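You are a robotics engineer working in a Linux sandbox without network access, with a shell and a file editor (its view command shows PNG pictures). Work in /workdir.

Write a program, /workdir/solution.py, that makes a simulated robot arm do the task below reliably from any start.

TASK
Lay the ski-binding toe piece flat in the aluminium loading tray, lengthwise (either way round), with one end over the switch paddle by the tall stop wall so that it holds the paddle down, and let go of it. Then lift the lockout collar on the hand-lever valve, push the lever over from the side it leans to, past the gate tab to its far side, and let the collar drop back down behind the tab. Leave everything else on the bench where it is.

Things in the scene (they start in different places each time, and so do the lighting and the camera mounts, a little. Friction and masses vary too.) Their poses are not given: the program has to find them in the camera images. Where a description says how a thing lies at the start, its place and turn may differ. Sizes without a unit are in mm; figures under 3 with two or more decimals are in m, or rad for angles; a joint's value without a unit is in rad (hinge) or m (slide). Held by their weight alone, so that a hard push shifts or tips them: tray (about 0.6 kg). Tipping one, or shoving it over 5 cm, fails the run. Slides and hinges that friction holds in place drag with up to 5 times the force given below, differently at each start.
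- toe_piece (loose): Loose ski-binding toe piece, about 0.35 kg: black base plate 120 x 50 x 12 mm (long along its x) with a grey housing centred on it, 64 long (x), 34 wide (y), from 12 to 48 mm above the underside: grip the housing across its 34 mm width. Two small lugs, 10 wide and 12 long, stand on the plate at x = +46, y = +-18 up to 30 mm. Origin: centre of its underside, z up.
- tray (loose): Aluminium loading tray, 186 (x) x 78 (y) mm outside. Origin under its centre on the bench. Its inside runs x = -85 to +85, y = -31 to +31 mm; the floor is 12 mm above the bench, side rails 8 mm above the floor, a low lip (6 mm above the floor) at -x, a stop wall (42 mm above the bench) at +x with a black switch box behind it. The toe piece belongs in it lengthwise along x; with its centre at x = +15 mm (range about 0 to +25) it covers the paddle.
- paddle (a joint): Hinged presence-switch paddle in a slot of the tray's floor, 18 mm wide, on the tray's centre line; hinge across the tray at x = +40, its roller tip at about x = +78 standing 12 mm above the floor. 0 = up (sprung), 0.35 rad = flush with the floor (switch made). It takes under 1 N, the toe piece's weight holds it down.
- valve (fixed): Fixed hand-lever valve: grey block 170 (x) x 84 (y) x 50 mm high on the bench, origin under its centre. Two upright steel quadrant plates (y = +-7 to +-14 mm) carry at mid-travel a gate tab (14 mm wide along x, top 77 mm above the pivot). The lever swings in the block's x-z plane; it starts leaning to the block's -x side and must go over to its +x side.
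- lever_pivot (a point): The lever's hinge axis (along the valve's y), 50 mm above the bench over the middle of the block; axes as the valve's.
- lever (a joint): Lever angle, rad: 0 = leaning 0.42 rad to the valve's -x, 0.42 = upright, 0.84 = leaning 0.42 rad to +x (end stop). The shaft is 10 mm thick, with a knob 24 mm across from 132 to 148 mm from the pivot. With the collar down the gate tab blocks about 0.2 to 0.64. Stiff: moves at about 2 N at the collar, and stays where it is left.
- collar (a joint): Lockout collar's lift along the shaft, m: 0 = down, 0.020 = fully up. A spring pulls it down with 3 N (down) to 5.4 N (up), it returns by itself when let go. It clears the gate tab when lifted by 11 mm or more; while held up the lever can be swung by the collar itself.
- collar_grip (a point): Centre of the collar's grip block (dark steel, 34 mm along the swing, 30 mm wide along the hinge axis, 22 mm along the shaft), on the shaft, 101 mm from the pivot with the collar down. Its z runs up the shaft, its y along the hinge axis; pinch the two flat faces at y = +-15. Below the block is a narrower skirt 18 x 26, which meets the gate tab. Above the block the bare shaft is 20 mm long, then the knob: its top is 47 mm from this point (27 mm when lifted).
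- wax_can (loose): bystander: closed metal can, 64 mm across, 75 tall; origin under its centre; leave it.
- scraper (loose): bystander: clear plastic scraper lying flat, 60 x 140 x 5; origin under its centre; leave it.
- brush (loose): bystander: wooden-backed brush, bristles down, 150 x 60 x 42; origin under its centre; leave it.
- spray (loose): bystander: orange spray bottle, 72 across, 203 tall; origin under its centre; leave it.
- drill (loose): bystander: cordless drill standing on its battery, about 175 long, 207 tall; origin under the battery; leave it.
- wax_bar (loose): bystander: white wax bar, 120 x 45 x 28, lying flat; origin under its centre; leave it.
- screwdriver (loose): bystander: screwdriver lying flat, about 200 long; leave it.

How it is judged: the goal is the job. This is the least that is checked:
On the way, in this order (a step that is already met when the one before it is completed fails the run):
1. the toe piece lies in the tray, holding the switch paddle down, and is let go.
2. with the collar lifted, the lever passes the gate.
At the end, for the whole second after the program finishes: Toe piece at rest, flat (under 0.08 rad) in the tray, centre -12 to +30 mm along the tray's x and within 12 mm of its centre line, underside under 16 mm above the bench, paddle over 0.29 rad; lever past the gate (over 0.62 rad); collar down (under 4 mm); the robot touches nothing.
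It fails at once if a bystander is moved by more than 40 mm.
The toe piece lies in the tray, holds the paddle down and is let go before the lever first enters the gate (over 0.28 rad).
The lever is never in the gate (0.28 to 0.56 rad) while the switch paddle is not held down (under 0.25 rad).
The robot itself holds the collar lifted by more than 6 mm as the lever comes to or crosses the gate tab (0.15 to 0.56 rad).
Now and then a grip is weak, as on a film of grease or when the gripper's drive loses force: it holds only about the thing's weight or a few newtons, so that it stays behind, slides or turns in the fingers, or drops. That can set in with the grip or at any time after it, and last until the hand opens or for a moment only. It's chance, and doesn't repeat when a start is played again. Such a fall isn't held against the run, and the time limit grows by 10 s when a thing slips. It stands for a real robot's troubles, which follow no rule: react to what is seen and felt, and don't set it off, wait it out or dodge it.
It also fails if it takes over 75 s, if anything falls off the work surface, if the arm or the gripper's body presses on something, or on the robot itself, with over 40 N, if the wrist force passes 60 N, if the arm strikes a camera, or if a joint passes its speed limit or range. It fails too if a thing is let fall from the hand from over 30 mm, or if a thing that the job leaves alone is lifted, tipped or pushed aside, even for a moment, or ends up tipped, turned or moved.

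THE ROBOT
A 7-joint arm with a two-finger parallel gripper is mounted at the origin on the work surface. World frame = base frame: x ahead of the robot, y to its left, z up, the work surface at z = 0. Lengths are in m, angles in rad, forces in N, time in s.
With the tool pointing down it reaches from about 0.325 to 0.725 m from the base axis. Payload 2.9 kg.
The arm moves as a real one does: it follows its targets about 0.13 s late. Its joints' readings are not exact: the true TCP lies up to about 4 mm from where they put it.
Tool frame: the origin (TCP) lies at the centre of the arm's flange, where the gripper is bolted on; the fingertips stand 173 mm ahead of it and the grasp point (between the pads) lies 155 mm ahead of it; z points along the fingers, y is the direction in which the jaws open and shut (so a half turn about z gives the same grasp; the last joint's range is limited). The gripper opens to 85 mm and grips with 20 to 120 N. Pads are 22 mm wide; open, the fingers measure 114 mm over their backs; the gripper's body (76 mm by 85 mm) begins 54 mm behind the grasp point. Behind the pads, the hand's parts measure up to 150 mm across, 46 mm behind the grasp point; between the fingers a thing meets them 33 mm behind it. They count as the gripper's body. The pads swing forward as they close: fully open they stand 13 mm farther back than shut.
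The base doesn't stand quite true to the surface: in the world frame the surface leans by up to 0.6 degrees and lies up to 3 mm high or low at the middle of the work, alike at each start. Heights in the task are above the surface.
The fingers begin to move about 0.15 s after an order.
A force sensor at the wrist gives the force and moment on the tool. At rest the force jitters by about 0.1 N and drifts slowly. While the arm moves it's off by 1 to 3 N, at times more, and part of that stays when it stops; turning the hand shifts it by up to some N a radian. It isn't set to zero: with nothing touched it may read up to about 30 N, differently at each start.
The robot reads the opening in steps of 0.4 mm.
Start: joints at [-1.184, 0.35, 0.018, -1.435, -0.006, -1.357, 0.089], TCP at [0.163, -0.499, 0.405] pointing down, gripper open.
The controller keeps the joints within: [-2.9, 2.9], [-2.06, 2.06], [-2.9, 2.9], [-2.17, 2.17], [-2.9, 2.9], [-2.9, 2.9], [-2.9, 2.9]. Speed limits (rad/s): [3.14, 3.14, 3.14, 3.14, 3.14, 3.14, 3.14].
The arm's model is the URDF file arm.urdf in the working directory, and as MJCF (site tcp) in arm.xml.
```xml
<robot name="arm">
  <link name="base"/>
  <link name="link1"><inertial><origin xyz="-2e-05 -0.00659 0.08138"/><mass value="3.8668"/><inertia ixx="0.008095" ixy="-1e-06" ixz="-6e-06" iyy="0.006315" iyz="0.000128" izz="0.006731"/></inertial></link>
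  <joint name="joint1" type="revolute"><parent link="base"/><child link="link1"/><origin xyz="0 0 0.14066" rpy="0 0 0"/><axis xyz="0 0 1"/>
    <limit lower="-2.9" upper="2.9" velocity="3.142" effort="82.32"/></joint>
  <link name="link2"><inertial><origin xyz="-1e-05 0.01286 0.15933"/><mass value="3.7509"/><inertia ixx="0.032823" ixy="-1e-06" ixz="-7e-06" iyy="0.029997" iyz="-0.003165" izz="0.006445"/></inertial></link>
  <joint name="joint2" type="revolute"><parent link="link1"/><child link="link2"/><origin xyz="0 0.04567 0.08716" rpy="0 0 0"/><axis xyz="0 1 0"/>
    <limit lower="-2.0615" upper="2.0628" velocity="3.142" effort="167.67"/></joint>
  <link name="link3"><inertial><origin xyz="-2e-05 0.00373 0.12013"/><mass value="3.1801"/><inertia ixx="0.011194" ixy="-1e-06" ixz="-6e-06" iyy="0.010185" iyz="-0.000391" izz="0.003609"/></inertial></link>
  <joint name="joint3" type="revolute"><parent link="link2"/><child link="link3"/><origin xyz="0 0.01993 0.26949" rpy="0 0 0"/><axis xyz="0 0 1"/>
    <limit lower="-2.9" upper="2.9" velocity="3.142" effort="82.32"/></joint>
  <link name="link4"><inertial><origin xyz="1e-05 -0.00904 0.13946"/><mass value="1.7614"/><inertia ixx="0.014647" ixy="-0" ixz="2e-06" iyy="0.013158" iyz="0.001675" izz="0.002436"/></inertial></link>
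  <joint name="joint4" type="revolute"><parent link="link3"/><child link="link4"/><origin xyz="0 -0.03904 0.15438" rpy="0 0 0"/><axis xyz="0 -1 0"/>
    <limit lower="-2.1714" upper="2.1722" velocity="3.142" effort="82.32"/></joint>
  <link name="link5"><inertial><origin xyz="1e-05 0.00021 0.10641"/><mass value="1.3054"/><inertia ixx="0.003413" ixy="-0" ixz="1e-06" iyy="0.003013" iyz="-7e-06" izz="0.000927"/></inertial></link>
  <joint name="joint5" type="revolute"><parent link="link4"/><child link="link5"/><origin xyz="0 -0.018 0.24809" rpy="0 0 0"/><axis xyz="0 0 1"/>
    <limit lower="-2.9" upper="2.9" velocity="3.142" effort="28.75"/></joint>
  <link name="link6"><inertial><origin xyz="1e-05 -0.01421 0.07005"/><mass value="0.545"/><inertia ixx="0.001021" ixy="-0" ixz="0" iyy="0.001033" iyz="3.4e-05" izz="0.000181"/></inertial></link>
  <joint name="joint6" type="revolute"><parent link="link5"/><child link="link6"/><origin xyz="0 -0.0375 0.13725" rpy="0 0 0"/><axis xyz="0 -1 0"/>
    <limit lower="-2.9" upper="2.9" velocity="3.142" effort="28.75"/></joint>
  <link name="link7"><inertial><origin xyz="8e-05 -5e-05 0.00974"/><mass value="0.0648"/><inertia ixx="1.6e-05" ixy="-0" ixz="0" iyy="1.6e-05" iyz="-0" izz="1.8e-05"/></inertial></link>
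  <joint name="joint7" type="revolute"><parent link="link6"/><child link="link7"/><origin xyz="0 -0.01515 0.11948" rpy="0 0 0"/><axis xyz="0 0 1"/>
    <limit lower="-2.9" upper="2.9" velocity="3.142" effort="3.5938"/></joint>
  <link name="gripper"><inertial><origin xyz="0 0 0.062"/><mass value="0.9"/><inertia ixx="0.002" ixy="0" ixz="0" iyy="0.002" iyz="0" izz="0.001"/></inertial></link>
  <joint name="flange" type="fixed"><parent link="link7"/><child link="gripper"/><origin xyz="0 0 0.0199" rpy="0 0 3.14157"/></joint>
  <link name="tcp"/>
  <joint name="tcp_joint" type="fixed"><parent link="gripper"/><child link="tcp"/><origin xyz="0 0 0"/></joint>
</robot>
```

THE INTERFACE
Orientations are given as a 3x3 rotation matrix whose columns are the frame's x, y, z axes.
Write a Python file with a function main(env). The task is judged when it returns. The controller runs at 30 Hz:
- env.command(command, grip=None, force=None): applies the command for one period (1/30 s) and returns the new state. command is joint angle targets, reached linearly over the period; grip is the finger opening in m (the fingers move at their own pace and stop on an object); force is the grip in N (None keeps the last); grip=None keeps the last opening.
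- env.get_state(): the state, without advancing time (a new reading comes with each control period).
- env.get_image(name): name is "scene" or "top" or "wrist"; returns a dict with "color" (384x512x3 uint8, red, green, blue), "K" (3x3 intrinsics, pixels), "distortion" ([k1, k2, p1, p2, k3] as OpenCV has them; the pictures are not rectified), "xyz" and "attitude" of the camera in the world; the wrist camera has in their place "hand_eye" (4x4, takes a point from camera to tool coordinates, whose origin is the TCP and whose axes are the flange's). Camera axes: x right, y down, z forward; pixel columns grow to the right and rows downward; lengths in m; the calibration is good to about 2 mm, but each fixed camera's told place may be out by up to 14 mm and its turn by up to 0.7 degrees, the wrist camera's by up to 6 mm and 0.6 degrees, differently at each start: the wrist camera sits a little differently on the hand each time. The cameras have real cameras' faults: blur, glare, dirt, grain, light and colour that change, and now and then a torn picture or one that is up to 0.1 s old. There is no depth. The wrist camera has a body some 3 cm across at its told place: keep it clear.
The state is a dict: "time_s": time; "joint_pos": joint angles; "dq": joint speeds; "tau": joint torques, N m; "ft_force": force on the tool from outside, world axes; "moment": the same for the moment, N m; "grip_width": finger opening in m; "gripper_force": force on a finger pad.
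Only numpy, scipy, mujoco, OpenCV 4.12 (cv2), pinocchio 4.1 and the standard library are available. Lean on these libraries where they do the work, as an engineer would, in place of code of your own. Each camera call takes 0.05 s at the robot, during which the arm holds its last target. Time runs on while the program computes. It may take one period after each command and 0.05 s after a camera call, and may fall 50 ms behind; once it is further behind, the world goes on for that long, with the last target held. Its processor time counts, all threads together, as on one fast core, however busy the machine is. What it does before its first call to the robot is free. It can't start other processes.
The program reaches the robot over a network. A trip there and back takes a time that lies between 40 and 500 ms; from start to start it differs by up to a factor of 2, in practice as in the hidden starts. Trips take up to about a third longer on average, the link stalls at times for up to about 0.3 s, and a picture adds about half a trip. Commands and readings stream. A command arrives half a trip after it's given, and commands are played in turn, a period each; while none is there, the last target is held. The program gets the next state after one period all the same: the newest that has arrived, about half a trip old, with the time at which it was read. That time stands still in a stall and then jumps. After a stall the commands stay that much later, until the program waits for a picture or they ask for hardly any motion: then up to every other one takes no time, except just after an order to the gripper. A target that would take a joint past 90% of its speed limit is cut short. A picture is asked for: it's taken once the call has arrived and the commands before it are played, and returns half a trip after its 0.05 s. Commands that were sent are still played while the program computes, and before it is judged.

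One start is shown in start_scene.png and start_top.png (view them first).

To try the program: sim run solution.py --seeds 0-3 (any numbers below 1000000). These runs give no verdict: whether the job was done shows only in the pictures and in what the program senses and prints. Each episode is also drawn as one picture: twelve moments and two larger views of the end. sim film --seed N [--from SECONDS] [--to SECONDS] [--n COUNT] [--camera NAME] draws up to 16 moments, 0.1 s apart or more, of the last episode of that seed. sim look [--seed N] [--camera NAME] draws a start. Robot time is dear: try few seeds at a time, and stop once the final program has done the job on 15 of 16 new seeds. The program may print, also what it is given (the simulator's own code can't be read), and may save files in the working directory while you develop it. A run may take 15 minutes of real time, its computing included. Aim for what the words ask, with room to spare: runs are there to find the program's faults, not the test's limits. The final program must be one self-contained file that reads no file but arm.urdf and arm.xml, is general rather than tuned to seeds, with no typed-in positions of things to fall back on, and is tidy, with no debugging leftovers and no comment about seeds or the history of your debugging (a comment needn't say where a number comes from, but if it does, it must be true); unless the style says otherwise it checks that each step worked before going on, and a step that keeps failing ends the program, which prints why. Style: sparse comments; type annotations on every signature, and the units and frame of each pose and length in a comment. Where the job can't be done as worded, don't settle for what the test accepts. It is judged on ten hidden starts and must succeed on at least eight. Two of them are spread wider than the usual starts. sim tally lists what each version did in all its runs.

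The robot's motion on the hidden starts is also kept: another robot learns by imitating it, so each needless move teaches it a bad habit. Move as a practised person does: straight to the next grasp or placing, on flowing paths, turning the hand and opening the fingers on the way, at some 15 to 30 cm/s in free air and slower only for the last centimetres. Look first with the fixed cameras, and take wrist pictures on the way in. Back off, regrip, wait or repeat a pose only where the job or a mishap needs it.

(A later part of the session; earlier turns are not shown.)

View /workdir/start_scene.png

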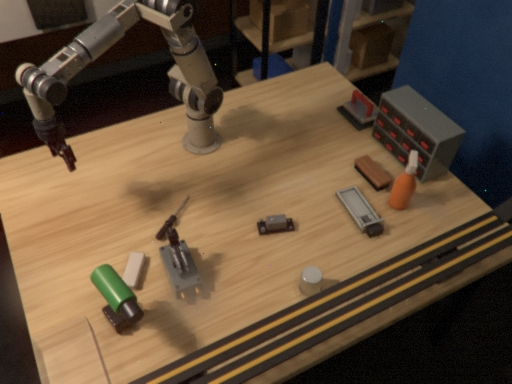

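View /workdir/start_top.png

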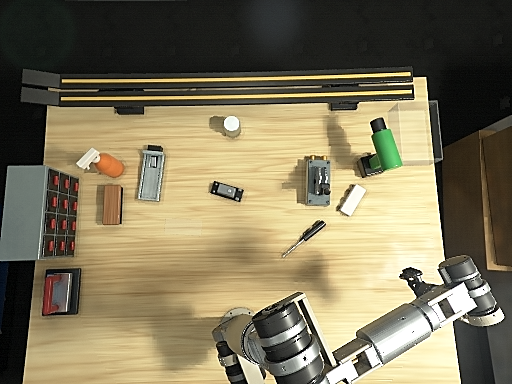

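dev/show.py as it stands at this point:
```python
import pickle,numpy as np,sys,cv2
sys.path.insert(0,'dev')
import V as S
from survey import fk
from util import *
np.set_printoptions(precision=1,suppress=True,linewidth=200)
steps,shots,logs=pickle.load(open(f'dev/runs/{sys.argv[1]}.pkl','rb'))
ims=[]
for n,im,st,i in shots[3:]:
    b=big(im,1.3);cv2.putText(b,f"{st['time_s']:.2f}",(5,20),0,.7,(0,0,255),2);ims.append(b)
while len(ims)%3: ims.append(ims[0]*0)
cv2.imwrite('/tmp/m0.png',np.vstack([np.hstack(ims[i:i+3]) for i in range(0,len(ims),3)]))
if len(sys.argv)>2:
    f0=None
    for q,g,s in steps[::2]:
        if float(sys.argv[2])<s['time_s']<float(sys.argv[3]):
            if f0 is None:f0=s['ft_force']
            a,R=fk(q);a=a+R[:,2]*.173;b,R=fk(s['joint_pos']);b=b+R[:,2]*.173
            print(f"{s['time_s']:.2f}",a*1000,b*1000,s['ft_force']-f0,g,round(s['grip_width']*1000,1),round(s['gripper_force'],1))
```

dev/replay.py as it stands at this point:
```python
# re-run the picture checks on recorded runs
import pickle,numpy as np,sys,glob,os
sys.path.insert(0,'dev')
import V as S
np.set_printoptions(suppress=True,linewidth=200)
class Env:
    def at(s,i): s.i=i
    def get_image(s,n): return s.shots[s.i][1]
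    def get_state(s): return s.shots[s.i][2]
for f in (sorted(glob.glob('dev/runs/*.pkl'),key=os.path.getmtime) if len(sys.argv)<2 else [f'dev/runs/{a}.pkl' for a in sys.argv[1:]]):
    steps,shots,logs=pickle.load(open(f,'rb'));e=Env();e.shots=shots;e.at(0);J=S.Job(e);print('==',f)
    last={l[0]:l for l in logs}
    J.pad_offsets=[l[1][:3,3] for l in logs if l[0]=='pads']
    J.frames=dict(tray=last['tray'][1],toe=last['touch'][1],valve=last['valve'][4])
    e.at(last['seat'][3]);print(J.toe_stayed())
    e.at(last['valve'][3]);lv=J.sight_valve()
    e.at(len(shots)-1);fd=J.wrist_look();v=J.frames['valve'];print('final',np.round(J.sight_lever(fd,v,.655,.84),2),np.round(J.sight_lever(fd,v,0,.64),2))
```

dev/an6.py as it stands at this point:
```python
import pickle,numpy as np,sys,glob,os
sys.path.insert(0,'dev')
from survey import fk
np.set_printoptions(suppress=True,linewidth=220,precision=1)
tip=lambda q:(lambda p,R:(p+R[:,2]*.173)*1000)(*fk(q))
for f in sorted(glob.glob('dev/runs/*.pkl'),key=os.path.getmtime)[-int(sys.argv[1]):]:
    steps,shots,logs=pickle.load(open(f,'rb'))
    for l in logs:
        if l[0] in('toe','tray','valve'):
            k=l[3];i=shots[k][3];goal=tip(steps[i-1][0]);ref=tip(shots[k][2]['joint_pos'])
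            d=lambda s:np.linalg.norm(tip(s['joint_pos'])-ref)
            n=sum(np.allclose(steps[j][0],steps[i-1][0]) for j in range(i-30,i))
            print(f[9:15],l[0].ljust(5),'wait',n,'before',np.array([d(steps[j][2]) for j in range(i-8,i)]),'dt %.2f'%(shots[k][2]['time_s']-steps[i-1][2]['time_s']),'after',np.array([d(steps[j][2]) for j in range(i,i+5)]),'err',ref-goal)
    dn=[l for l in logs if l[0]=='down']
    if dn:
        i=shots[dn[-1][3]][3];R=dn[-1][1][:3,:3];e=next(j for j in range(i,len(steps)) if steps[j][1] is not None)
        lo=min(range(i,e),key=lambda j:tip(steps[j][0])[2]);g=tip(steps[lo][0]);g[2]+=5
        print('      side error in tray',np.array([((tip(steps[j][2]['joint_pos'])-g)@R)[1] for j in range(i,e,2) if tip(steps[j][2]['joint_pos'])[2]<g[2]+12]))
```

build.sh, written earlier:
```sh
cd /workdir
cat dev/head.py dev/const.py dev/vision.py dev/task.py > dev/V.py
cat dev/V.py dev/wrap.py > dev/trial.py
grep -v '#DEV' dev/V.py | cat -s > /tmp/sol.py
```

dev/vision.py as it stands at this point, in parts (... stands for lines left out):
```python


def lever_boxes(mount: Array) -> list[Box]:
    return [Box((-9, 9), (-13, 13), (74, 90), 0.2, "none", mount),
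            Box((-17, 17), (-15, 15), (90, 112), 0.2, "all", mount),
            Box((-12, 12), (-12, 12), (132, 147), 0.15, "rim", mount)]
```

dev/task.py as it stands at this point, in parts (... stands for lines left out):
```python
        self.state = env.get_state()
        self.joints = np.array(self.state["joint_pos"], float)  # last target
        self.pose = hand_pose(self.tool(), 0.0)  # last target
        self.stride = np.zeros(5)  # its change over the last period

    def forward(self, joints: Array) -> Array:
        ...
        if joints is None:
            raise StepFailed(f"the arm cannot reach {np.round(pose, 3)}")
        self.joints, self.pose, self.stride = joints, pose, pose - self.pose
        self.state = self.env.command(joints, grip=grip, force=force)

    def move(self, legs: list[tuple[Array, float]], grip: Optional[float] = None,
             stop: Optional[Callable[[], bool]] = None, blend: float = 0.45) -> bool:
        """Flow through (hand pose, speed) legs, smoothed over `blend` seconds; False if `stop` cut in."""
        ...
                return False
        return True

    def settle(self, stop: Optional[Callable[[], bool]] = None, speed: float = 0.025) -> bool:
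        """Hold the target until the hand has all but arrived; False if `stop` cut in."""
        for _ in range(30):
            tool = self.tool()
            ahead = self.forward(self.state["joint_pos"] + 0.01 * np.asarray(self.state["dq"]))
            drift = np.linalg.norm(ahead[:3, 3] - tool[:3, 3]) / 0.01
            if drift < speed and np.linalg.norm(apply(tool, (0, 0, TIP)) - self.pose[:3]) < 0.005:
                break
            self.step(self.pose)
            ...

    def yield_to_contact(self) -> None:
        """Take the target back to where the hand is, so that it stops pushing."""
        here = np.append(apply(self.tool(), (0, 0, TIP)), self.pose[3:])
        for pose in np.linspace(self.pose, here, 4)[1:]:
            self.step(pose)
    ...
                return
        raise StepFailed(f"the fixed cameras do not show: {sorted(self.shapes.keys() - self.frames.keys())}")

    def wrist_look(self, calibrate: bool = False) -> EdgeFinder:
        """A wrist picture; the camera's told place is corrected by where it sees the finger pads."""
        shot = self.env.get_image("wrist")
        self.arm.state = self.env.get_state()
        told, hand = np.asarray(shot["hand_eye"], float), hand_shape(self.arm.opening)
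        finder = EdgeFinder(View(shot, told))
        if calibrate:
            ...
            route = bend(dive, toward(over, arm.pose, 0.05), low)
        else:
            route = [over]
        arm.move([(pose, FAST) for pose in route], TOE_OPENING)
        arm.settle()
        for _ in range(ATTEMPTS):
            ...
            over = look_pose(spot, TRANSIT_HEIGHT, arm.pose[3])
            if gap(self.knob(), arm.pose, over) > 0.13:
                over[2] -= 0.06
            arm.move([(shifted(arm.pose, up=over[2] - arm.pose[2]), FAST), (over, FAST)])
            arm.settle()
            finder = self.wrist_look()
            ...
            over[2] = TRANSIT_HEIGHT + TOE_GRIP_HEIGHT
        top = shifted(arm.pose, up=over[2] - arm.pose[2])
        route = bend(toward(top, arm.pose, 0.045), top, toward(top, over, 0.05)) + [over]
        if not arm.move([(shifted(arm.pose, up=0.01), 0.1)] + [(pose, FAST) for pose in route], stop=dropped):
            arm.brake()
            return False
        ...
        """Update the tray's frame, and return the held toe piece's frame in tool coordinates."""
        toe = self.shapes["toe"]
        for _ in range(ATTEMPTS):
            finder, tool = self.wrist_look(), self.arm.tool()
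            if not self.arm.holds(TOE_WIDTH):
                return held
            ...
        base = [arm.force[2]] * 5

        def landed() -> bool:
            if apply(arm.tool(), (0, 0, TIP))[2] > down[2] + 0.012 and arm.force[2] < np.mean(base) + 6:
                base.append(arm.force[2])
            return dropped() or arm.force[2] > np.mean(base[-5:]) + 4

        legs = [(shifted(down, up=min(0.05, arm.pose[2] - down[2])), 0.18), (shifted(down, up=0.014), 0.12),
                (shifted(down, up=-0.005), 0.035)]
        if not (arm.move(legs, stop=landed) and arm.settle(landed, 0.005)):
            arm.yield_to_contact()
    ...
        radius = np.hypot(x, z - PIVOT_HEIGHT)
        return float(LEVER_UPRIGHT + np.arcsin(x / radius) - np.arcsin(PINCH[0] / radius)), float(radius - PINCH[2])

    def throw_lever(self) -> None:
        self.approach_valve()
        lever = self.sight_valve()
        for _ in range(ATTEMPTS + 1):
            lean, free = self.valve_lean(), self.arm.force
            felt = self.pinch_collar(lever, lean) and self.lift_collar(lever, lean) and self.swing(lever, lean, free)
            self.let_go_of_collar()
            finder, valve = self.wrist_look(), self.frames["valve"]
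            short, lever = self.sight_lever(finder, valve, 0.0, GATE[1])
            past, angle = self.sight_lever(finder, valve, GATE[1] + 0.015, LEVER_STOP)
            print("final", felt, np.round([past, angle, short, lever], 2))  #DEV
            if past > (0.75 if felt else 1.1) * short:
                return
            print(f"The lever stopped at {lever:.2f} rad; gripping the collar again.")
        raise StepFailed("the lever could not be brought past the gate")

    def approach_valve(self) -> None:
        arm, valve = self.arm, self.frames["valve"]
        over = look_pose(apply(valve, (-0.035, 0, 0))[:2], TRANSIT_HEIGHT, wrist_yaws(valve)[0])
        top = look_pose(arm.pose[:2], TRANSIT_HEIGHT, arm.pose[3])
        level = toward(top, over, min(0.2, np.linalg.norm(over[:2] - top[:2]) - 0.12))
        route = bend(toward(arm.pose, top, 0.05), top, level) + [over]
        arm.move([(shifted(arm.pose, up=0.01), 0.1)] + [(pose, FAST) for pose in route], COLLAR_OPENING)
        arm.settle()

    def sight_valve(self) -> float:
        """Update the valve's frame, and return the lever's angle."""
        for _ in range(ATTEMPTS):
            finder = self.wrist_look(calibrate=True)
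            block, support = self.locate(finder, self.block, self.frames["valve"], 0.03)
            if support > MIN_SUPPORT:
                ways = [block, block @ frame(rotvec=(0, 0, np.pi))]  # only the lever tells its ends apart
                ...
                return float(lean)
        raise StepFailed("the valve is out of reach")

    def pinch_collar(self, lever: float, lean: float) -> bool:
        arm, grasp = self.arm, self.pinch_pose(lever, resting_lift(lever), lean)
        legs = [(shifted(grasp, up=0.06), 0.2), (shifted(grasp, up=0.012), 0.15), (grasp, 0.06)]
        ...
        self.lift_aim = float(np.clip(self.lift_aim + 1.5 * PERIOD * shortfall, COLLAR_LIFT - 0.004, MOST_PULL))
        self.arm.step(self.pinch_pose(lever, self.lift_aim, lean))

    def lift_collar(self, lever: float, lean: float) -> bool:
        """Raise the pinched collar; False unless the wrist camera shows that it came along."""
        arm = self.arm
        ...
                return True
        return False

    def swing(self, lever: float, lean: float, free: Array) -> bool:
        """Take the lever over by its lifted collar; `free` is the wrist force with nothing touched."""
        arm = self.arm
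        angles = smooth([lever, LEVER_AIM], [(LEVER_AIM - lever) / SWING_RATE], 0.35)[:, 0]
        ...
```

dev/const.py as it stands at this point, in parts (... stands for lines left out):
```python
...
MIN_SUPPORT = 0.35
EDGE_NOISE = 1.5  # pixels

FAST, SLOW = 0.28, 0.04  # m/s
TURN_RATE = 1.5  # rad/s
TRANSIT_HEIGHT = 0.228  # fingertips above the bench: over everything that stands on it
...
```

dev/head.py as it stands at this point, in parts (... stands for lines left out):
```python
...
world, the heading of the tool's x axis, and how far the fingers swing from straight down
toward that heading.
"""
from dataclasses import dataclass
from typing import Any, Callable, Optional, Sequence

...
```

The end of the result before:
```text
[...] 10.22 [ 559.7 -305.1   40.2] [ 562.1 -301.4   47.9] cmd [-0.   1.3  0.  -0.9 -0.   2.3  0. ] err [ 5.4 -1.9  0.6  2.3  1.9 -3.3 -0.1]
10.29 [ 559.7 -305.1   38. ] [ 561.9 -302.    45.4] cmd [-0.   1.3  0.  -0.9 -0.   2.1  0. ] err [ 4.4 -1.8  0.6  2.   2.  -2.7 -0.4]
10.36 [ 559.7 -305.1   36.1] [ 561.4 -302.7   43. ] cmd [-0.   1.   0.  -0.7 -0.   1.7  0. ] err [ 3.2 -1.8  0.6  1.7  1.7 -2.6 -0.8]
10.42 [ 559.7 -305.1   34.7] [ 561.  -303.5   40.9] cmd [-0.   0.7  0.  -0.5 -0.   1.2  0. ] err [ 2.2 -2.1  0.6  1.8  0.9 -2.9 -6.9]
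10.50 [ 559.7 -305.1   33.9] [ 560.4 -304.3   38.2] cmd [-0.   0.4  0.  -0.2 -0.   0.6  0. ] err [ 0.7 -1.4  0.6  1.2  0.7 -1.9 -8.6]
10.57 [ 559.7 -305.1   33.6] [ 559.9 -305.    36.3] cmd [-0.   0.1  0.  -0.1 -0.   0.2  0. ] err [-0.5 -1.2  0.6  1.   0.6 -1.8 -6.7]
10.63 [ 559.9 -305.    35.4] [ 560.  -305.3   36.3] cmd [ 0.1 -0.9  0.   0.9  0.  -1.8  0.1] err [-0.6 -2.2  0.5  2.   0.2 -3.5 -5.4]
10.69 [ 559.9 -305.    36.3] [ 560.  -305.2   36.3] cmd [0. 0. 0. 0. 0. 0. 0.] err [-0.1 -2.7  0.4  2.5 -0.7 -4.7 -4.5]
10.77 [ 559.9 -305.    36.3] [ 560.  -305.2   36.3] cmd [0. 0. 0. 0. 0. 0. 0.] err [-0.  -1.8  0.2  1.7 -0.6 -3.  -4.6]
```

```bash
cd /workdir; python dev/show.py 2.794 7.7 9; python dev/show.py 5.136 7.9 9; sim film --seed 7 --from 8.0 --to 9.2 --n 8 --camera scene
```

View /tmp/m0.png

```text
7.72 [ 585.1 -179.2  115. ] [ 570.1 -102.3  114.5] [0. 0. 0.] None 33.3 52.0
7.79 [ 588.7 -197.4  115. ] [ 574.4 -122.7  114.5] [-1.  -0.7  0.5] None 33.3 52.0
7.87 [ 592.1 -214.7  115. ] [ 578.8 -143.1  114.5] [-0.8  0.3 -0.7] None 33.3 52.0
7.93 [ 595.  -229.2  115. ] [ 582.6 -161.2  114.5] [-0.2 -0.6  0.2] None 33.3 52.0
7.99 [ 597.  -239.4  115. ] [ 586.  -177.   114.4] [-0.5  0.4  0.6] None 33.3 52.0
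8.07 [ 598.1 -244.8  115. ] [ 590.  -197.3  114.4] [-0.9  1.4 -0.6] None 33.3 52.0
8.13 [ 598.5 -246.7  115. ] [ 593.  -215.2  114.2] [ 0.6  0.2 -0.4] None 33.3 52.0
8.20 [ 598.5 -247.   115. ] [ 593.6 -232.2  114.2] [ 0.4 -1.  -1.5] None 33.3 52.0
8.26 [ 598.5 -247.   115. ] [ 593.6 -241.5  114.5] [-0.8 -2.5 -0.4] None 33.3 52.0
8.33 [ 598.5 -247.   115. ] [ 595.7 -245.1  114.6] [-0.7 -2.2 -0.2] None 33.3 52.0
8.40 [ 598.5 -247.   115. ] [ 598.4 -243.2  114.4] [ 0.2 -1.6 -0.4] None 33.3 52.0
8.44 [ 598.5 -247.   115. ] [ 599.2 -242.1  114.6] [-0.4 -0.7 -0.6] None 33.3 52.0
8.53 [ 598.5 -247.   115. ] [ 600.6 -240.4  114.9] [-0.1  0.1 -0.4] None 33.3 52.0
8.59 [ 598.5 -247.   115. ] [ 600.7 -240.7  114.9] [ 0.   0.1 -0.5] None 33.3 52.0
8.67 [ 598.5 -247.   115. ] [ 599.9 -243.   115. ] [-0.1  0.4 -0.6] None 33.3 52.0
8.72 [ 598.5 -247.   115. ] [ 599.1 -245.   114.9] [ 0.1 -0.2 -0.6] None 33.3 52.0
8.79 [ 598.5 -247.   115. ] [ 598.3 -247.3  114.9] [ 0.3  0.  -0.6] None 33.3 52.0
8.87 [ 598.5 -247.   115. ] [ 597.2 -250.1  114.9] [-0.2 -0.3 -0.3] None 33.3 52.0
7.95 [ 543.9 -258.3  115. ] [ 539.4 -197.3  114. ] [0. 0. 0.] None 32.9 57.8
8.01 [ 545.4 -276.1  115. ] [ 541.  -213.4  114. ] [-0.5 -0.7  0.3] None 32.9 57.8
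8.07 [ 546.7 -291.3  115. ] [ 542.9 -231.9  114. ] [-0.6  0.6  0.5] None 32.9 57.9
8.14 [ 547.6 -302.3  115. ] [ 544.6 -250.2  113.9] [-0.2  0.6  0. ] None 32.9 57.9
8.22 [ 548.2 -308.4  115. ] [ 545.9 -270.6  113.8] [ 1.1  0.2 -0.1] None 32.9 57.9
8.27 [ 548.4 -310.7  115. ] [ 545.7 -283.9  113.7] [ 1.5 -0.6  0. ] None 32.9 57.9
8.35 [ 548.4 -311.2  115. ] [ 543.4 -302.3  113.9] [ 0.  -2.5 -1.4] None 32.9 57.9
8.42 [ 548.4 -311.2  115. ] [ 543.8 -309.1  114.3] [-0.5 -1.3 -0.4] None 32.9 57.9
8.47 [ 548.4 -311.2  115. ] [ 545.5 -309.9  114.3] [-0.4 -1.5 -0.2] None 32.9 57.9
8.54 [ 548.4 -311.2  115. ] [ 548.5 -307.7  114.4] [ 0.2  0.8 -0.4] None 32.9 57.9
8.62 [ 548.4 -311.2  115. ] [ 550.2 -306.3  114.7] [ 0.2 -0.2  0.1] None 32.9 57.9
8.68 [ 548.4 -311.2  115. ] [ 551.1 -305.3  114.8] [ 0.7  1.1 -0.5] None 32.9 57.9
8.74 [ 548.4 -311.2  115. ] [ 550.7 -306.3  114.9] [ 0.5 -0.  -0.6] None 32.9 57.9
8.81 [ 548.4 -311.2  115. ] [ 549.8 -308.2  114.9] [ 0.2 -0.2 -0.2] None 32.9 57.9
8.88 [ 548.4 -311.2  115. ] [ 548.7 -310.3  114.9] [ 0.7 -0.2 -0.3] None 32.9 57.9
8.95 [ 548.4 -311.2  115. ] [ 547.6 -312.4  114.9] [ 0.3 -0.2 -0.1] None 32.9 57.9
picture: /workdir/pics/part_0_7.png
```

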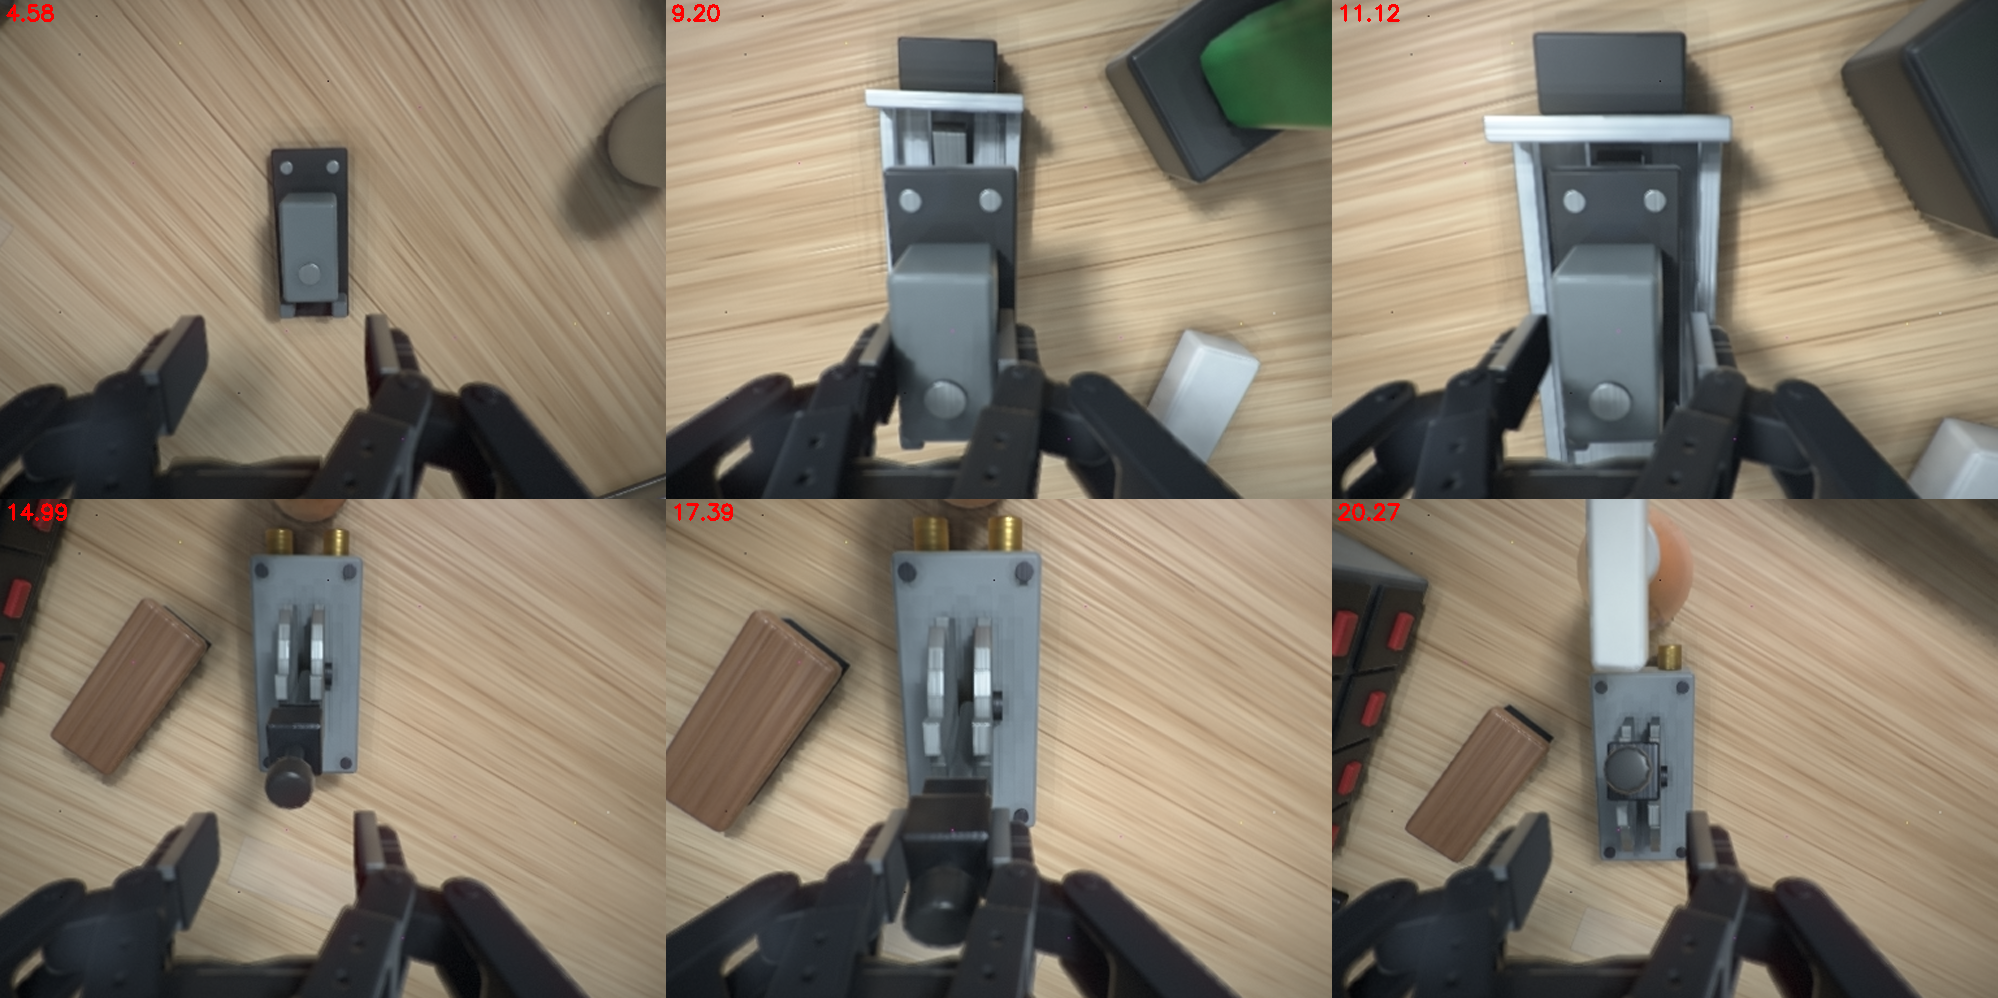

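```bash
cd /workdir; python - <<'E'
s=open('dev/vision.py').read()
s=s.replace('Box((-9, 9), (-13, 13), (74, 90), 0.2, "none", mount)','Box((-9, 9), (-13, 13), (70, 90), 0.2, "all", mount)')
open('dev/vision.py','w').write(s)
s=open('dev/task.py').read()
s=s.replace('''    def settle(self''','''    def travel(self, route: list[Array], grip: Optional[float] = None,
               stop: Optional[Callable[[], bool]] = None) -> bool:
        """A free-air move that halves its speed near the end, since the arm rings after a brisk stop."""
        poses = np.array([self.pose, *route])
        way = np.append(0, np.cumsum(np.linalg.norm(np.diff(poses[:, :3], axis=0), axis=1) + 1e-9))
        marks = np.union1d(way, np.clip([0.01, way[-1] - 0.06], 0, way[-1]))[1:]
        legs = [(np.array([np.interp(mark, way, column) for column in poses.T]),
                 FAST if 0.011 < mark < way[-1] - 0.059 else FAST / 2) for mark in marks]
        return self.move(legs, grip, stop, 0.5)

    def settle(self''')
s=s.replace("self.pose[:3]) < 0.005:","self.pose[:3]) < 0.008:")
s=s.replace("arm.move([(pose, FAST) for pose in route], TOE_OPENING)","arm.travel(route, TOE_OPENING)")
s=s.replace("arm.move([(shifted(arm.pose, up=over[2] - arm.pose[2]), FAST), (over, FAST)])","arm.travel([shifted(arm.pose, up=over[2] - arm.pose[2]), over])")
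s=s.replace("arm.move([(shifted(arm.pose, up=0.01), 0.1)] + [(pose, FAST) for pose in route], stop=dropped)","arm.travel(route, stop=dropped)")
s=s.replace("arm.move([(shifted(arm.pose, up=0.01), 0.1)] + [(pose, FAST) for pose in route], COLLAR_OPENING)","arm.travel(route, COLLAR_OPENING)")
s=s.replace('''        legs = [(shifted(down, up=min(0.05, arm.pose[2] - down[2])), 0.18), (shifted(down, up=0.014), 0.12),
                (shifted(down, up=-0.005), 0.035)]''','''        legs = [(shifted(down, up=0.018), 0.12), (shifted(down, up=-0.005), SLOW)]''')
s=s.replace('''    def wrist_look(self, calibrate: bool = False) -> EdgeFinder:
        """A wrist picture; the camera's told place is corrected by where it sees the finger pads."""
        shot = self.env.get_image("wrist")
        self.arm.state = self.env.get_state()
''','''    def wrist_look(self, calibrate: bool = False, drift: float = 0.005) -> EdgeFinder:
        """A wrist picture, taken again if the hand moved by more than `drift` meanwhile.

        The camera's told place is corrected by where it sees the finger pads.
        """
        for _ in range(4):
            before = self.arm.tip()
            shot = self.env.get_image("wrist")
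            self.arm.state = self.env.get_state()
            if np.linalg.norm(self.arm.tip() - before) < drift:
                break
''')
s=s.replace('''    @property
    def force''','''    def tip(self) -> Array:
        """World position of the fingertips as the joints report it."""
        return apply(self.tool(), (0, 0, TIP))

    @property
    def force''')
s=s.replace("np.linalg.norm(apply(tool, (0, 0, TIP)) - self.pose[:3])","np.linalg.norm(self.tip() - self.pose[:3])").replace("apply(self.tool(), (0, 0, TIP)), self.pose[3:]","self.tip(), self.pose[3:]").replace("apply(arm.tool(), (0, 0, TIP))[2]","arm.tip()[2]")
s=s.replace("finder, tool = self.wrist_look(), self.arm.tool()","finder, tool = self.wrist_look(drift=0.002), self.arm.tool()")
s=s.replace('''            finder = self.wrist_look(calibrate=True)
            block,''','''            finder = self.wrist_look(calibrate=True, drift=0.002)
            block,''')
s=s.replace('''        self.stride = np''','''        self.forces = deque([self.force], maxlen=4)  # the latest wrist forces, world axes
        self.stride = np''').replace('''grip=grip, force=force)
''','''grip=grip, force=force)
        self.forces.append(self.force)
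''')
a=s.index('    def throw_lever');b=s.index('    def approach_valve')
s=s[:a]+'''    def throw_lever(self) -> None:
        self.approach_valve()
        lever = self.sight_valve()
        for _ in range(ATTEMPTS + 1):
            felt = self.work_collar(lever)
            self.let_go_of_collar()
            finder = self.wrist_look()
            valve, support = self.locate(finder, self.block, self.frames["valve"], 0.01)
            if support > MIN_SUPPORT:
                self.frames["valve"] = valve
            short, lever = self.sight_lever(finder, self.frames["valve"], 0.0, GATE[1])
            past, angle = self.sight_lever(finder, self.frames["valve"], GATE[1] + 0.015, LEVER_STOP)
            print("final", felt, np.round([past, angle, short, lever], 2))  #DEV
            if past > (0.75 if felt else 1.1) * short:
                return
            print(f"The lever stopped at {lever:.2f} rad; gripping the collar again.")
        raise StepFailed("the lever could not be brought past the gate")

'''+s[b:]
a=s.index('    def pinch_collar');b=s.index('    def pull(')
s=s[:a]+'''    def work_collar(self, lever: float) -> bool:
        """Pinch the collar, lift it and swing the lever over; True if all of that felt right."""
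        arm, lean = self.arm, self.valve_lean()
        grasp = self.pinch_pose(lever, resting_lift(lever), lean)
        legs = [(shifted(grasp, up=0.055), 0.18), (shifted(grasp, up=0.012), 0.15), (grasp, 0.06)]
        if not arm.move(legs, COLLAR_OPENING, arm.pushed(15)):
            return False
        free = np.mean(arm.forces, axis=0)
        return (arm.close(COLLAR_WIDTH, COLLAR_FORCE) and self.lift_collar(lever, lean, free)
                and self.swing(lever, lean, free))

'''+s[b:]
a=s.index('    def lift_collar');b=s.index('    def swing(')
s=s[:a]+'''    def lift_collar(self, lever: float, lean: float, free: Array) -> bool:
        """Raise the pinched collar; True if it came along. `free` is the wrist force with nothing touched."""
        arm = self.arm
        self.lift_aim = COLLAR_LIFT + SPRING_SAG
        arm.move([(self.pinch_pose(lever, self.lift_aim, lean), 0.08)], blend=0.25)
        for tick in range(60):
            if self.pinch_state()[1] > GATE_LIFT + 0.001 or not arm.holds(COLLAR_WIDTH):
                break
            if tick < 10:
                arm.step(arm.pose)
            else:
                self.pull(lever, lean)
        shaft = self.frames["valve"] @ shaft_frame(lever)
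        spring = (free - np.mean(arm.forces, axis=0)) @ shaft[:3, 2]
        print("spring", round(spring, 2), np.round(self.pinch_state(), 4), round(self.lift_aim, 4), round(lean, 2))  #DEV
        return arm.holds(COLLAR_WIDTH) and (spring > SPRING_PULL or self.collar_looks_lifted())

    def collar_looks_lifted(self) -> bool:
        finder = self.wrist_look()
        shaft = self.frames["valve"] @ shaft_frame(self.pinch_state()[0])
        _, collar = finder.search(self.grip_block, shaft @ frame((0, 0, 0.01)), (0.001, 0.004, 0.012), 0.0, 0.001)
        print("lift", round((np.linalg.inv(shaft) @ collar)[2, 3], 4), np.round(self.pinch_state(), 4))  #DEV
        return bool((np.linalg.inv(shaft) @ collar)[2, 3] > 0.008)

'''+s[b:]
s=s.replace('''"""Take the lever over by its lifted collar; `free` is the wrist force with nothing touched."""''','''"""Take the lever over by its lifted collar; False if it jams or the collar slips."""''')
open('dev/task.py','w').write(s)
s=open('dev/const.py').read()
s=s.replace("PINCH = ","SPRING_PULL = 4.4  # N: the collar's spring at the lift that clears the tab\nPINCH = ").replace("FAST, SLOW = 0.28, 0.04","FAST, SLOW = 0.28, 0.035")
open('dev/const.py','w').write(s)
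s=open('dev/head.py').read()
s=s.replace("from dataclasses","from collections import deque\nfrom dataclasses")
open('dev/head.py','w').write(s)
E
cat >> dev/replay.py <<'E'
    k=last['valve'][3]+1
    if k<len(shots)-1: e.at(k);J.collar_looks_lifted()
E
sh dev/build.sh; python dev/replay.py | grep -E 'lift|final|==|valve|False'; sim run dev/trial.py --seeds 11-14; python dev/an6.py 4
```

```text
== dev/runs/9.226.pkl
valve [ 499.5 -298.9   -4.2] [ 0.3  0.2 -5.6] [ 0.8  29.    2.96  0.03] moved [ 4.5  1.  -4.2] 0.1
final [21.53  0.72] [8.49 0.64]
lift -0.0 [0.0386 0.0006]
== dev/runs/8.398.pkl
valve [ 580.5 -306.4   -2.9] [  0.    0.  -21.6] [ 0.82 32.09  6.8   0.15] moved [ 4.   1.4 -2.9] -0.8
final [13.67  0.81] [7.95 0.54]
lift 0.019 [0.1409 0.016 ]
== dev/runs/0.704.pkl
valve [ 627.6 -237.    -4.8] [-0.2 -0.   1.3] [ 0.83 32.41  6.09  0.09] moved [ 2.4  3.4 -4.8] 1.3
final [13.42  0.81] [5.5  0.54]
lift 0.019 [0.0926 0.0159]
== dev/runs/2.794.pkl
valve [619.  215.3  -5.2] [ -0.2   0.  -24.5] [ 0.78 31.19  3.74  0.12] moved [-4.   7.6 -5.2] -0.3
final [18.66  0.81] [10.42  0.55]
lift 0.015 [0.1292 0.0166]
== dev/runs/20.903.pkl
valve [ 606.3 -189.5   -4.5] [0.1 0.  3.7] [ 0.78 26.42  3.59  0.12] moved [ 6.6  1.3 -4.5] -0.6
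final [22.07  0.82] [8.49 0.55]
lift 0.017 [0.1179 0.016 ]
== dev/runs/9.485.pkl
valve [ 613.9 -192.6   -4.2] [  0.1   0.1 -17.8] [ 0.71 14.65  1.39  0.14] moved [-0.6 -1.2 -4.2] 2.9
final [16.03  0.81] [6.93 0.54]
lift 0.017 [0.1321 0.0148]
== dev/runs/4.328.pkl
valve [532.4 306.6  -5.6] [ -0.2   0.1 -10.6] [ 0.78 28.54  6.71  0.12] moved [-1.9  2.8 -5.6] -1.3
final [15.87  0.79] [6.74 0.52]
lift 0.016 [0.1206 0.0146]
== dev/runs/5.136.pkl
valve [517.6 376.4  -5.5] [-0.2  0.4 29.3] [ 0.86 26.26  5.74  0.14] moved [ 0.1  3.7 -5.5] -0.7
final [17.52  0.79] [7.39 0.54]
lift 0.018 [0.1395 0.0144]
== dev/runs/14.104.pkl
valve [ 478.7 -151.7   -3.4] [ -0.5   0.1 -29.4] [ 0.82 37.82  6.82  0.02] moved [ 0.1 13.  -3.4] 0.6
final [11.54  0.7 ] [19.79  0.  ]
lift 0.019 [0.0281 0.0172]
seed 11: ran (21.42 s, 0.88 s of it while the program computed)
  peaks (forces smoothed over 0.04 s; joint_speed as a share of its limit): {'wrist_N': 11.89, 'joint_speed': 0.3}
  printed:
     0.10 pads [-4.2  3.7  0.9] [ 0. -0. -0.] 0.65
     4.56 pads [-5.   3.5  0.1] [-0. -0. -0.] 0.53
     4.56 toe [602.8 -65.8  -2.8] [-0.   0.  63.5] 0.85 moved [10.8  4.8 -2.8] -2.3
     8.97 held0 [-2.3 -0.4 -1.7] [-0.   1.4 -0. ] 0.58
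     8.97 held [-2.3 -0.4 -1.8] [-0. -0. -0.] 0.62
     8.97 tray [498.5 282.5  -1.5] [ -0.   -0.  -21.9] 0.83 moved [ 2.7  0.6 -1.5] -1.2
     8.97 down [510.6 277.7  10.5] [ -0.   -0.  -21.9] 0
    10.62 touch [511.1 277.    6.6] [  0.  -0. -22.] 0
    11.07 stay [2.  0.3 3.1] [-0.  -0.  -0.2] 0.46
    11.07 seat [15.4 -0.2 12.3] [-0.  -0.1 -0.2] 0.55
    14.07 pads [-4.6  3.6  2.3] [-0.  0.  0.] 0.59
    14.12 valve [ 477.3 -154.1   -4.2] [ -0.5   0.  -29.7] [8.100e-01 3.537e+01 6.200e+00 2.000e-02] moved [ 2.4  8.1 -4.2] 0.3
    spring 4.88 [0.0169 0.0125] 0.021 -0.0
    swing end [0.7836 0.0145] 5 0.0193
    final True [16.97  0.81  7.19  0.55]
    Done: the toe piece is in the tray and the lever is past the gate.
    log 14.104
seed 12: ran (20.08 s, 0.78 s of it while the program computed)
  peaks (forces smoothed over 0.04 s; joint_speed as a share of its limit): {'wrist_N': 13.92, 'joint_speed': 0.38}
  printed:
     0.10 pads [ 2.1  1.5 -4.9] [ 0. -0. -0.] 0.61
     4.51 pads [ 1.8  1.5 -5.4] [ 0. -0. -0.] 0.53
     4.51 toe [659.4 -78.4  -3.2] [-1.000e-01 -1.000e-01  1.144e+02] 0.89 moved [-3.8 -3.1 -3.2] 0.1
     8.21 held0 [-0.5 -0.1 -1.4] [0.  0.5 0. ] 0.63
     8.21 held [-0.4 -0.2 -1.6] [0. 0. 0.] 0.63
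     8.21 tray [ 4.257e+02 -1.517e+02 -4.000e-01] [ -0.   -0.  -15.3] 0.84 moved [-1.8  1.9 -0.4] -0.3
     8.21 down [ 438.2 -155.1   11.6] [  0.   -0.  -15.3] 0
     9.91 touch [ 438.9 -155.2    8.5] [ -0.   -0.1 -15.3] 0
    10.31 stay [-0.6  0.1  2.5] [ 0.4 -0.1  0. ] 0.57
    10.31 seat [12.3  1.6 12.2] [ 0.3 -0.1  0.1] 0.64
    13.54 pads [ 2.3  1.5 -5.7] [-0. -0. -0.] 0.63
    13.58 valve [589.3 325.8  -6.3] [0.  0.2 4.1] [ 0.79 34.26  3.14  0.05] moved [-0.8 -0.8 -6.3] -1.1
    spring 4.74 [0.0471 0.0127] 0.021 -0.0
    swing end [0.781  0.0145] 0 0.0193
    final True [22.    0.79  7.77  0.64]
    Done: the toe piece is in the tray and the lever is past the gate.
    log 7.145
seed 13: ran (20.48 s, 0.78 s of it while the program computed)
  peaks (forces smoothed over 0.04 s; joint_speed as a share of its limit): {'wrist_N': 11.95, 'joint_speed': 0.62}
  printed:
     0.11 pads [-0.1  4.8 -2.2] [-0.  0. -0.] 0.64
     4.67 pads [-0.3  4.8 -2.5] [-0. -0. -0.] 0.67
     4.67 toe [479.2  79.4  -2.7] [ -0.   0. 112.] 0.78 moved [-15.6  -6.7  -2.7] 1.3
     8.55 held0 [-2.  -0.4 -0.8] [-0.   0.6 -0. ] 0.58
     8.55 held [-1.8 -0.5 -0.9] [-0.  0. -0.] 0.61
     8.55 tray [446.4 -95.9   0.7] [ -0.   -0.1 -11.2] 0.81 moved [4.1 0.2 0.7] -1.9
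     8.55 down [459.2 -98.4  12.7] [ -0.   -0.  -11.2] 0
    10.25 touch [459.8 -98.5   9.8] [ -0.   -0.1 -11.3] 0
    10.76 stay [0.4 0.5 1.5] [ 0.2  0.1 -0.7] 0.51
    10.76 seat [15.9 -0.  11.9] [ 0.2  0.  -0.8] 0.63
    13.40 pads [ 0.3  5.  -2.8] [-0. -0. -0.] 0.59
    13.46 valve [557.9 206.1  -4.3] [ -0.4  -0.  -12.3] [ 0.78 35.48  6.46  0.06] moved [ 3.6  0.  -4.3] -1.5
    spring 4.73 [0.0613 0.0133] 0.021 -0.0
    swing end [0.7898 0.0141] 0 0.0203
    final True [18.59  0.81  6.63  0.58]
    Done: the toe piece is in the tray and the lever is past the gate.
    log 4.333
seed 14: ran (22.82 s, 0.71 s of it while the program computed)
  peaks (forces smoothed over 0.04 s; joint_speed as a share of its limit): {'wrist_N': 16.74, 'joint_speed': 0.22}
  printed:
     0.13 pads [-2.7  3.3 -1.2] [ 0.  0. -0.] 0.62
     4.97 pads [-3.1  3.3 -1.1] [ 0. -0.  0.] 0.56
     4.97 toe [645.6 100.6  -2.7] [ 0.  -0.  34.8] 0.82 moved [  2.4 -11.4  -2.7] -0.9
     9.55 held0 [-2.3 -0.2 -0.8] [0.  0.5 0. ] 0.61
     9.55 held [-2.4 -0.1 -1.2] [ 0. -0. -0.] 0.64
     9.55 tray [ 442.5 -287.8    1.2] [-0.  -0.1 16.3] 0.75 moved [1.  3.6 1.2] 1.3
     9.55 down [ 455.  -284.2   13.2] [ 0.   0.  16.3] 0
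    11.28 touch [ 455.3 -284.3   10.7] [-0.   0.  16.4] 0
    11.79 stay [ 0.6  0.7 -0.8] [ 0.4  0.  -0.3] 0.56
    11.79 seat [15.  -0.1  9. ] [0.3 0.1 0.1] 0.58
    15.57 pads [-2.9  3.4 -0.9] [0. 0. 0.] 0.57
    15.57 valve [632.8 290.7  -4.9] [-0.  0. -0.] [7.000e-01 3.212e+01 4.190e+00 2.000e-02] moved [ 6.4 -1.8 -4.9] -0.0
    spring 5.15 [0.014  0.0129] 0.021 0.05
    swing end [0.7768 0.0141] 0 0.0168
    final True [16.6   0.78  5.41  0.51]
    Done: the toe piece is in the tray and the lever is past the gate.
    log 11.667
seed 11 drawn, picture: /workdir/pics/film_15_11.png
seed 12 drawn, picture: /workdir/pics/film_15_12.png
seed 13 drawn, picture: /workdir/pics/film_15_13.png
seed 14 drawn, picture: /workdir/pics/film_15_14.png
4 run
7.145. toe   wait 8 before [19.3 14.4 11.7  8.6  6.   4.   2.2  1.5] dt 0.14 after [0.1 0.2 0.3 0.6 0.8] err [-0.1  0.3  0.3]
7.145. tray  wait 5 before [18.6 14.9 10.5  8.2  4.8  3.2  1.4  1.1] dt 0.12 after [0.1 0.2 0.5 0.7 0.9] err [ 0.3  0.7 -0.2]
7.145. valve wait 6 before [11.8  9.1  6.8  4.7  2.7  1.9  1.3  1.2] dt 0.12 after [0.7 1.1 1.4 1.7 2. ] err [-0.4  0.3  0.1]
      side error in tray [0.2 0.2 0.1 0.1 0.1 0.1 0.1 0.1 0.1]
14.104 toe   wait 14 before [9.2 7.8 4.9 3.4 2.  0.5 1.7 2.9] dt 0.15 after [0.9 1.7 2.6 3.1 2.7] err [ 0.2  1.  -0. ]
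14.104 tray  wait 2 before [20.1 15.6 11.4  8.9  5.8  4.3  2.3  1.2] dt 0.14 after [0.1 0.3 0.5 0.5 0.6] err [-0.9  0.1 -0. ]
14.104 valve wait 6 before [12.9  9.2  7.1  4.1  2.2  1.7  1.6  1.9] dt 0.13 after [2.5 2.9 3.3 3.5 3.5] err [0.7 1.8 0. ]
      side error in tray [-1.4 -0.7 -0.2 -0.2 -0.2 -0.2 -0.3 -0.4]
4.333. toe   wait 6 before [17.6 14.7 11.3  7.7  5.4  3.6  2.9  1.4] dt 0.18 after [0.  0.1 0.1 0.2 0.4] err [-0.1  0.4  0.2]
4.333. tray  wait 7 before [16.  12.5  8.8  6.1  2.5  1.1  3.   3.9] dt 0.35 after [0.6 1.3 1.8 2.6 3.2] err [0.6 2.8 0. ]
4.333. valve wait 6 before [18.3 13.5 10.   7.3  5.2  3.5  2.5  1.5] dt 0.18 after [0.1 0.1 0.1 0.1 0.1] err [-0.1 -0.   0.1]
      side error in tray [-0.5 -0.3 -0.2 -0.   0.   0.1  0.1  0.1  0.1]
11.667 toe   wait 6 before [16.9 13.2  9.1  6.5  4.4  2.9  2.   1.1] dt 0.17 after [0.1 0.2 0.3 0.4 0.6] err [-0.   0.   0.3]
11.667 tray  wait 7 before [14.5 11.2 10.4  7.7  4.4  3.5  2.1  1.5] dt 0.21 after [0.2 0.2 0.3 0.4 0.4] err [-0.6  0.1  0.1]
11.667 valve wait 5 before [14.  10.7  8.   6.6  5.8  5.6  4.9  4.2] dt 0.36 after [1.  1.4 1.8 2.  2.5] err [ 0.3 -0.7  0.2]
      side error in tray [ 0.2  0.1 -0.  -0.  -0.  -0.1 -0.1 -0.2 -0.2]
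```

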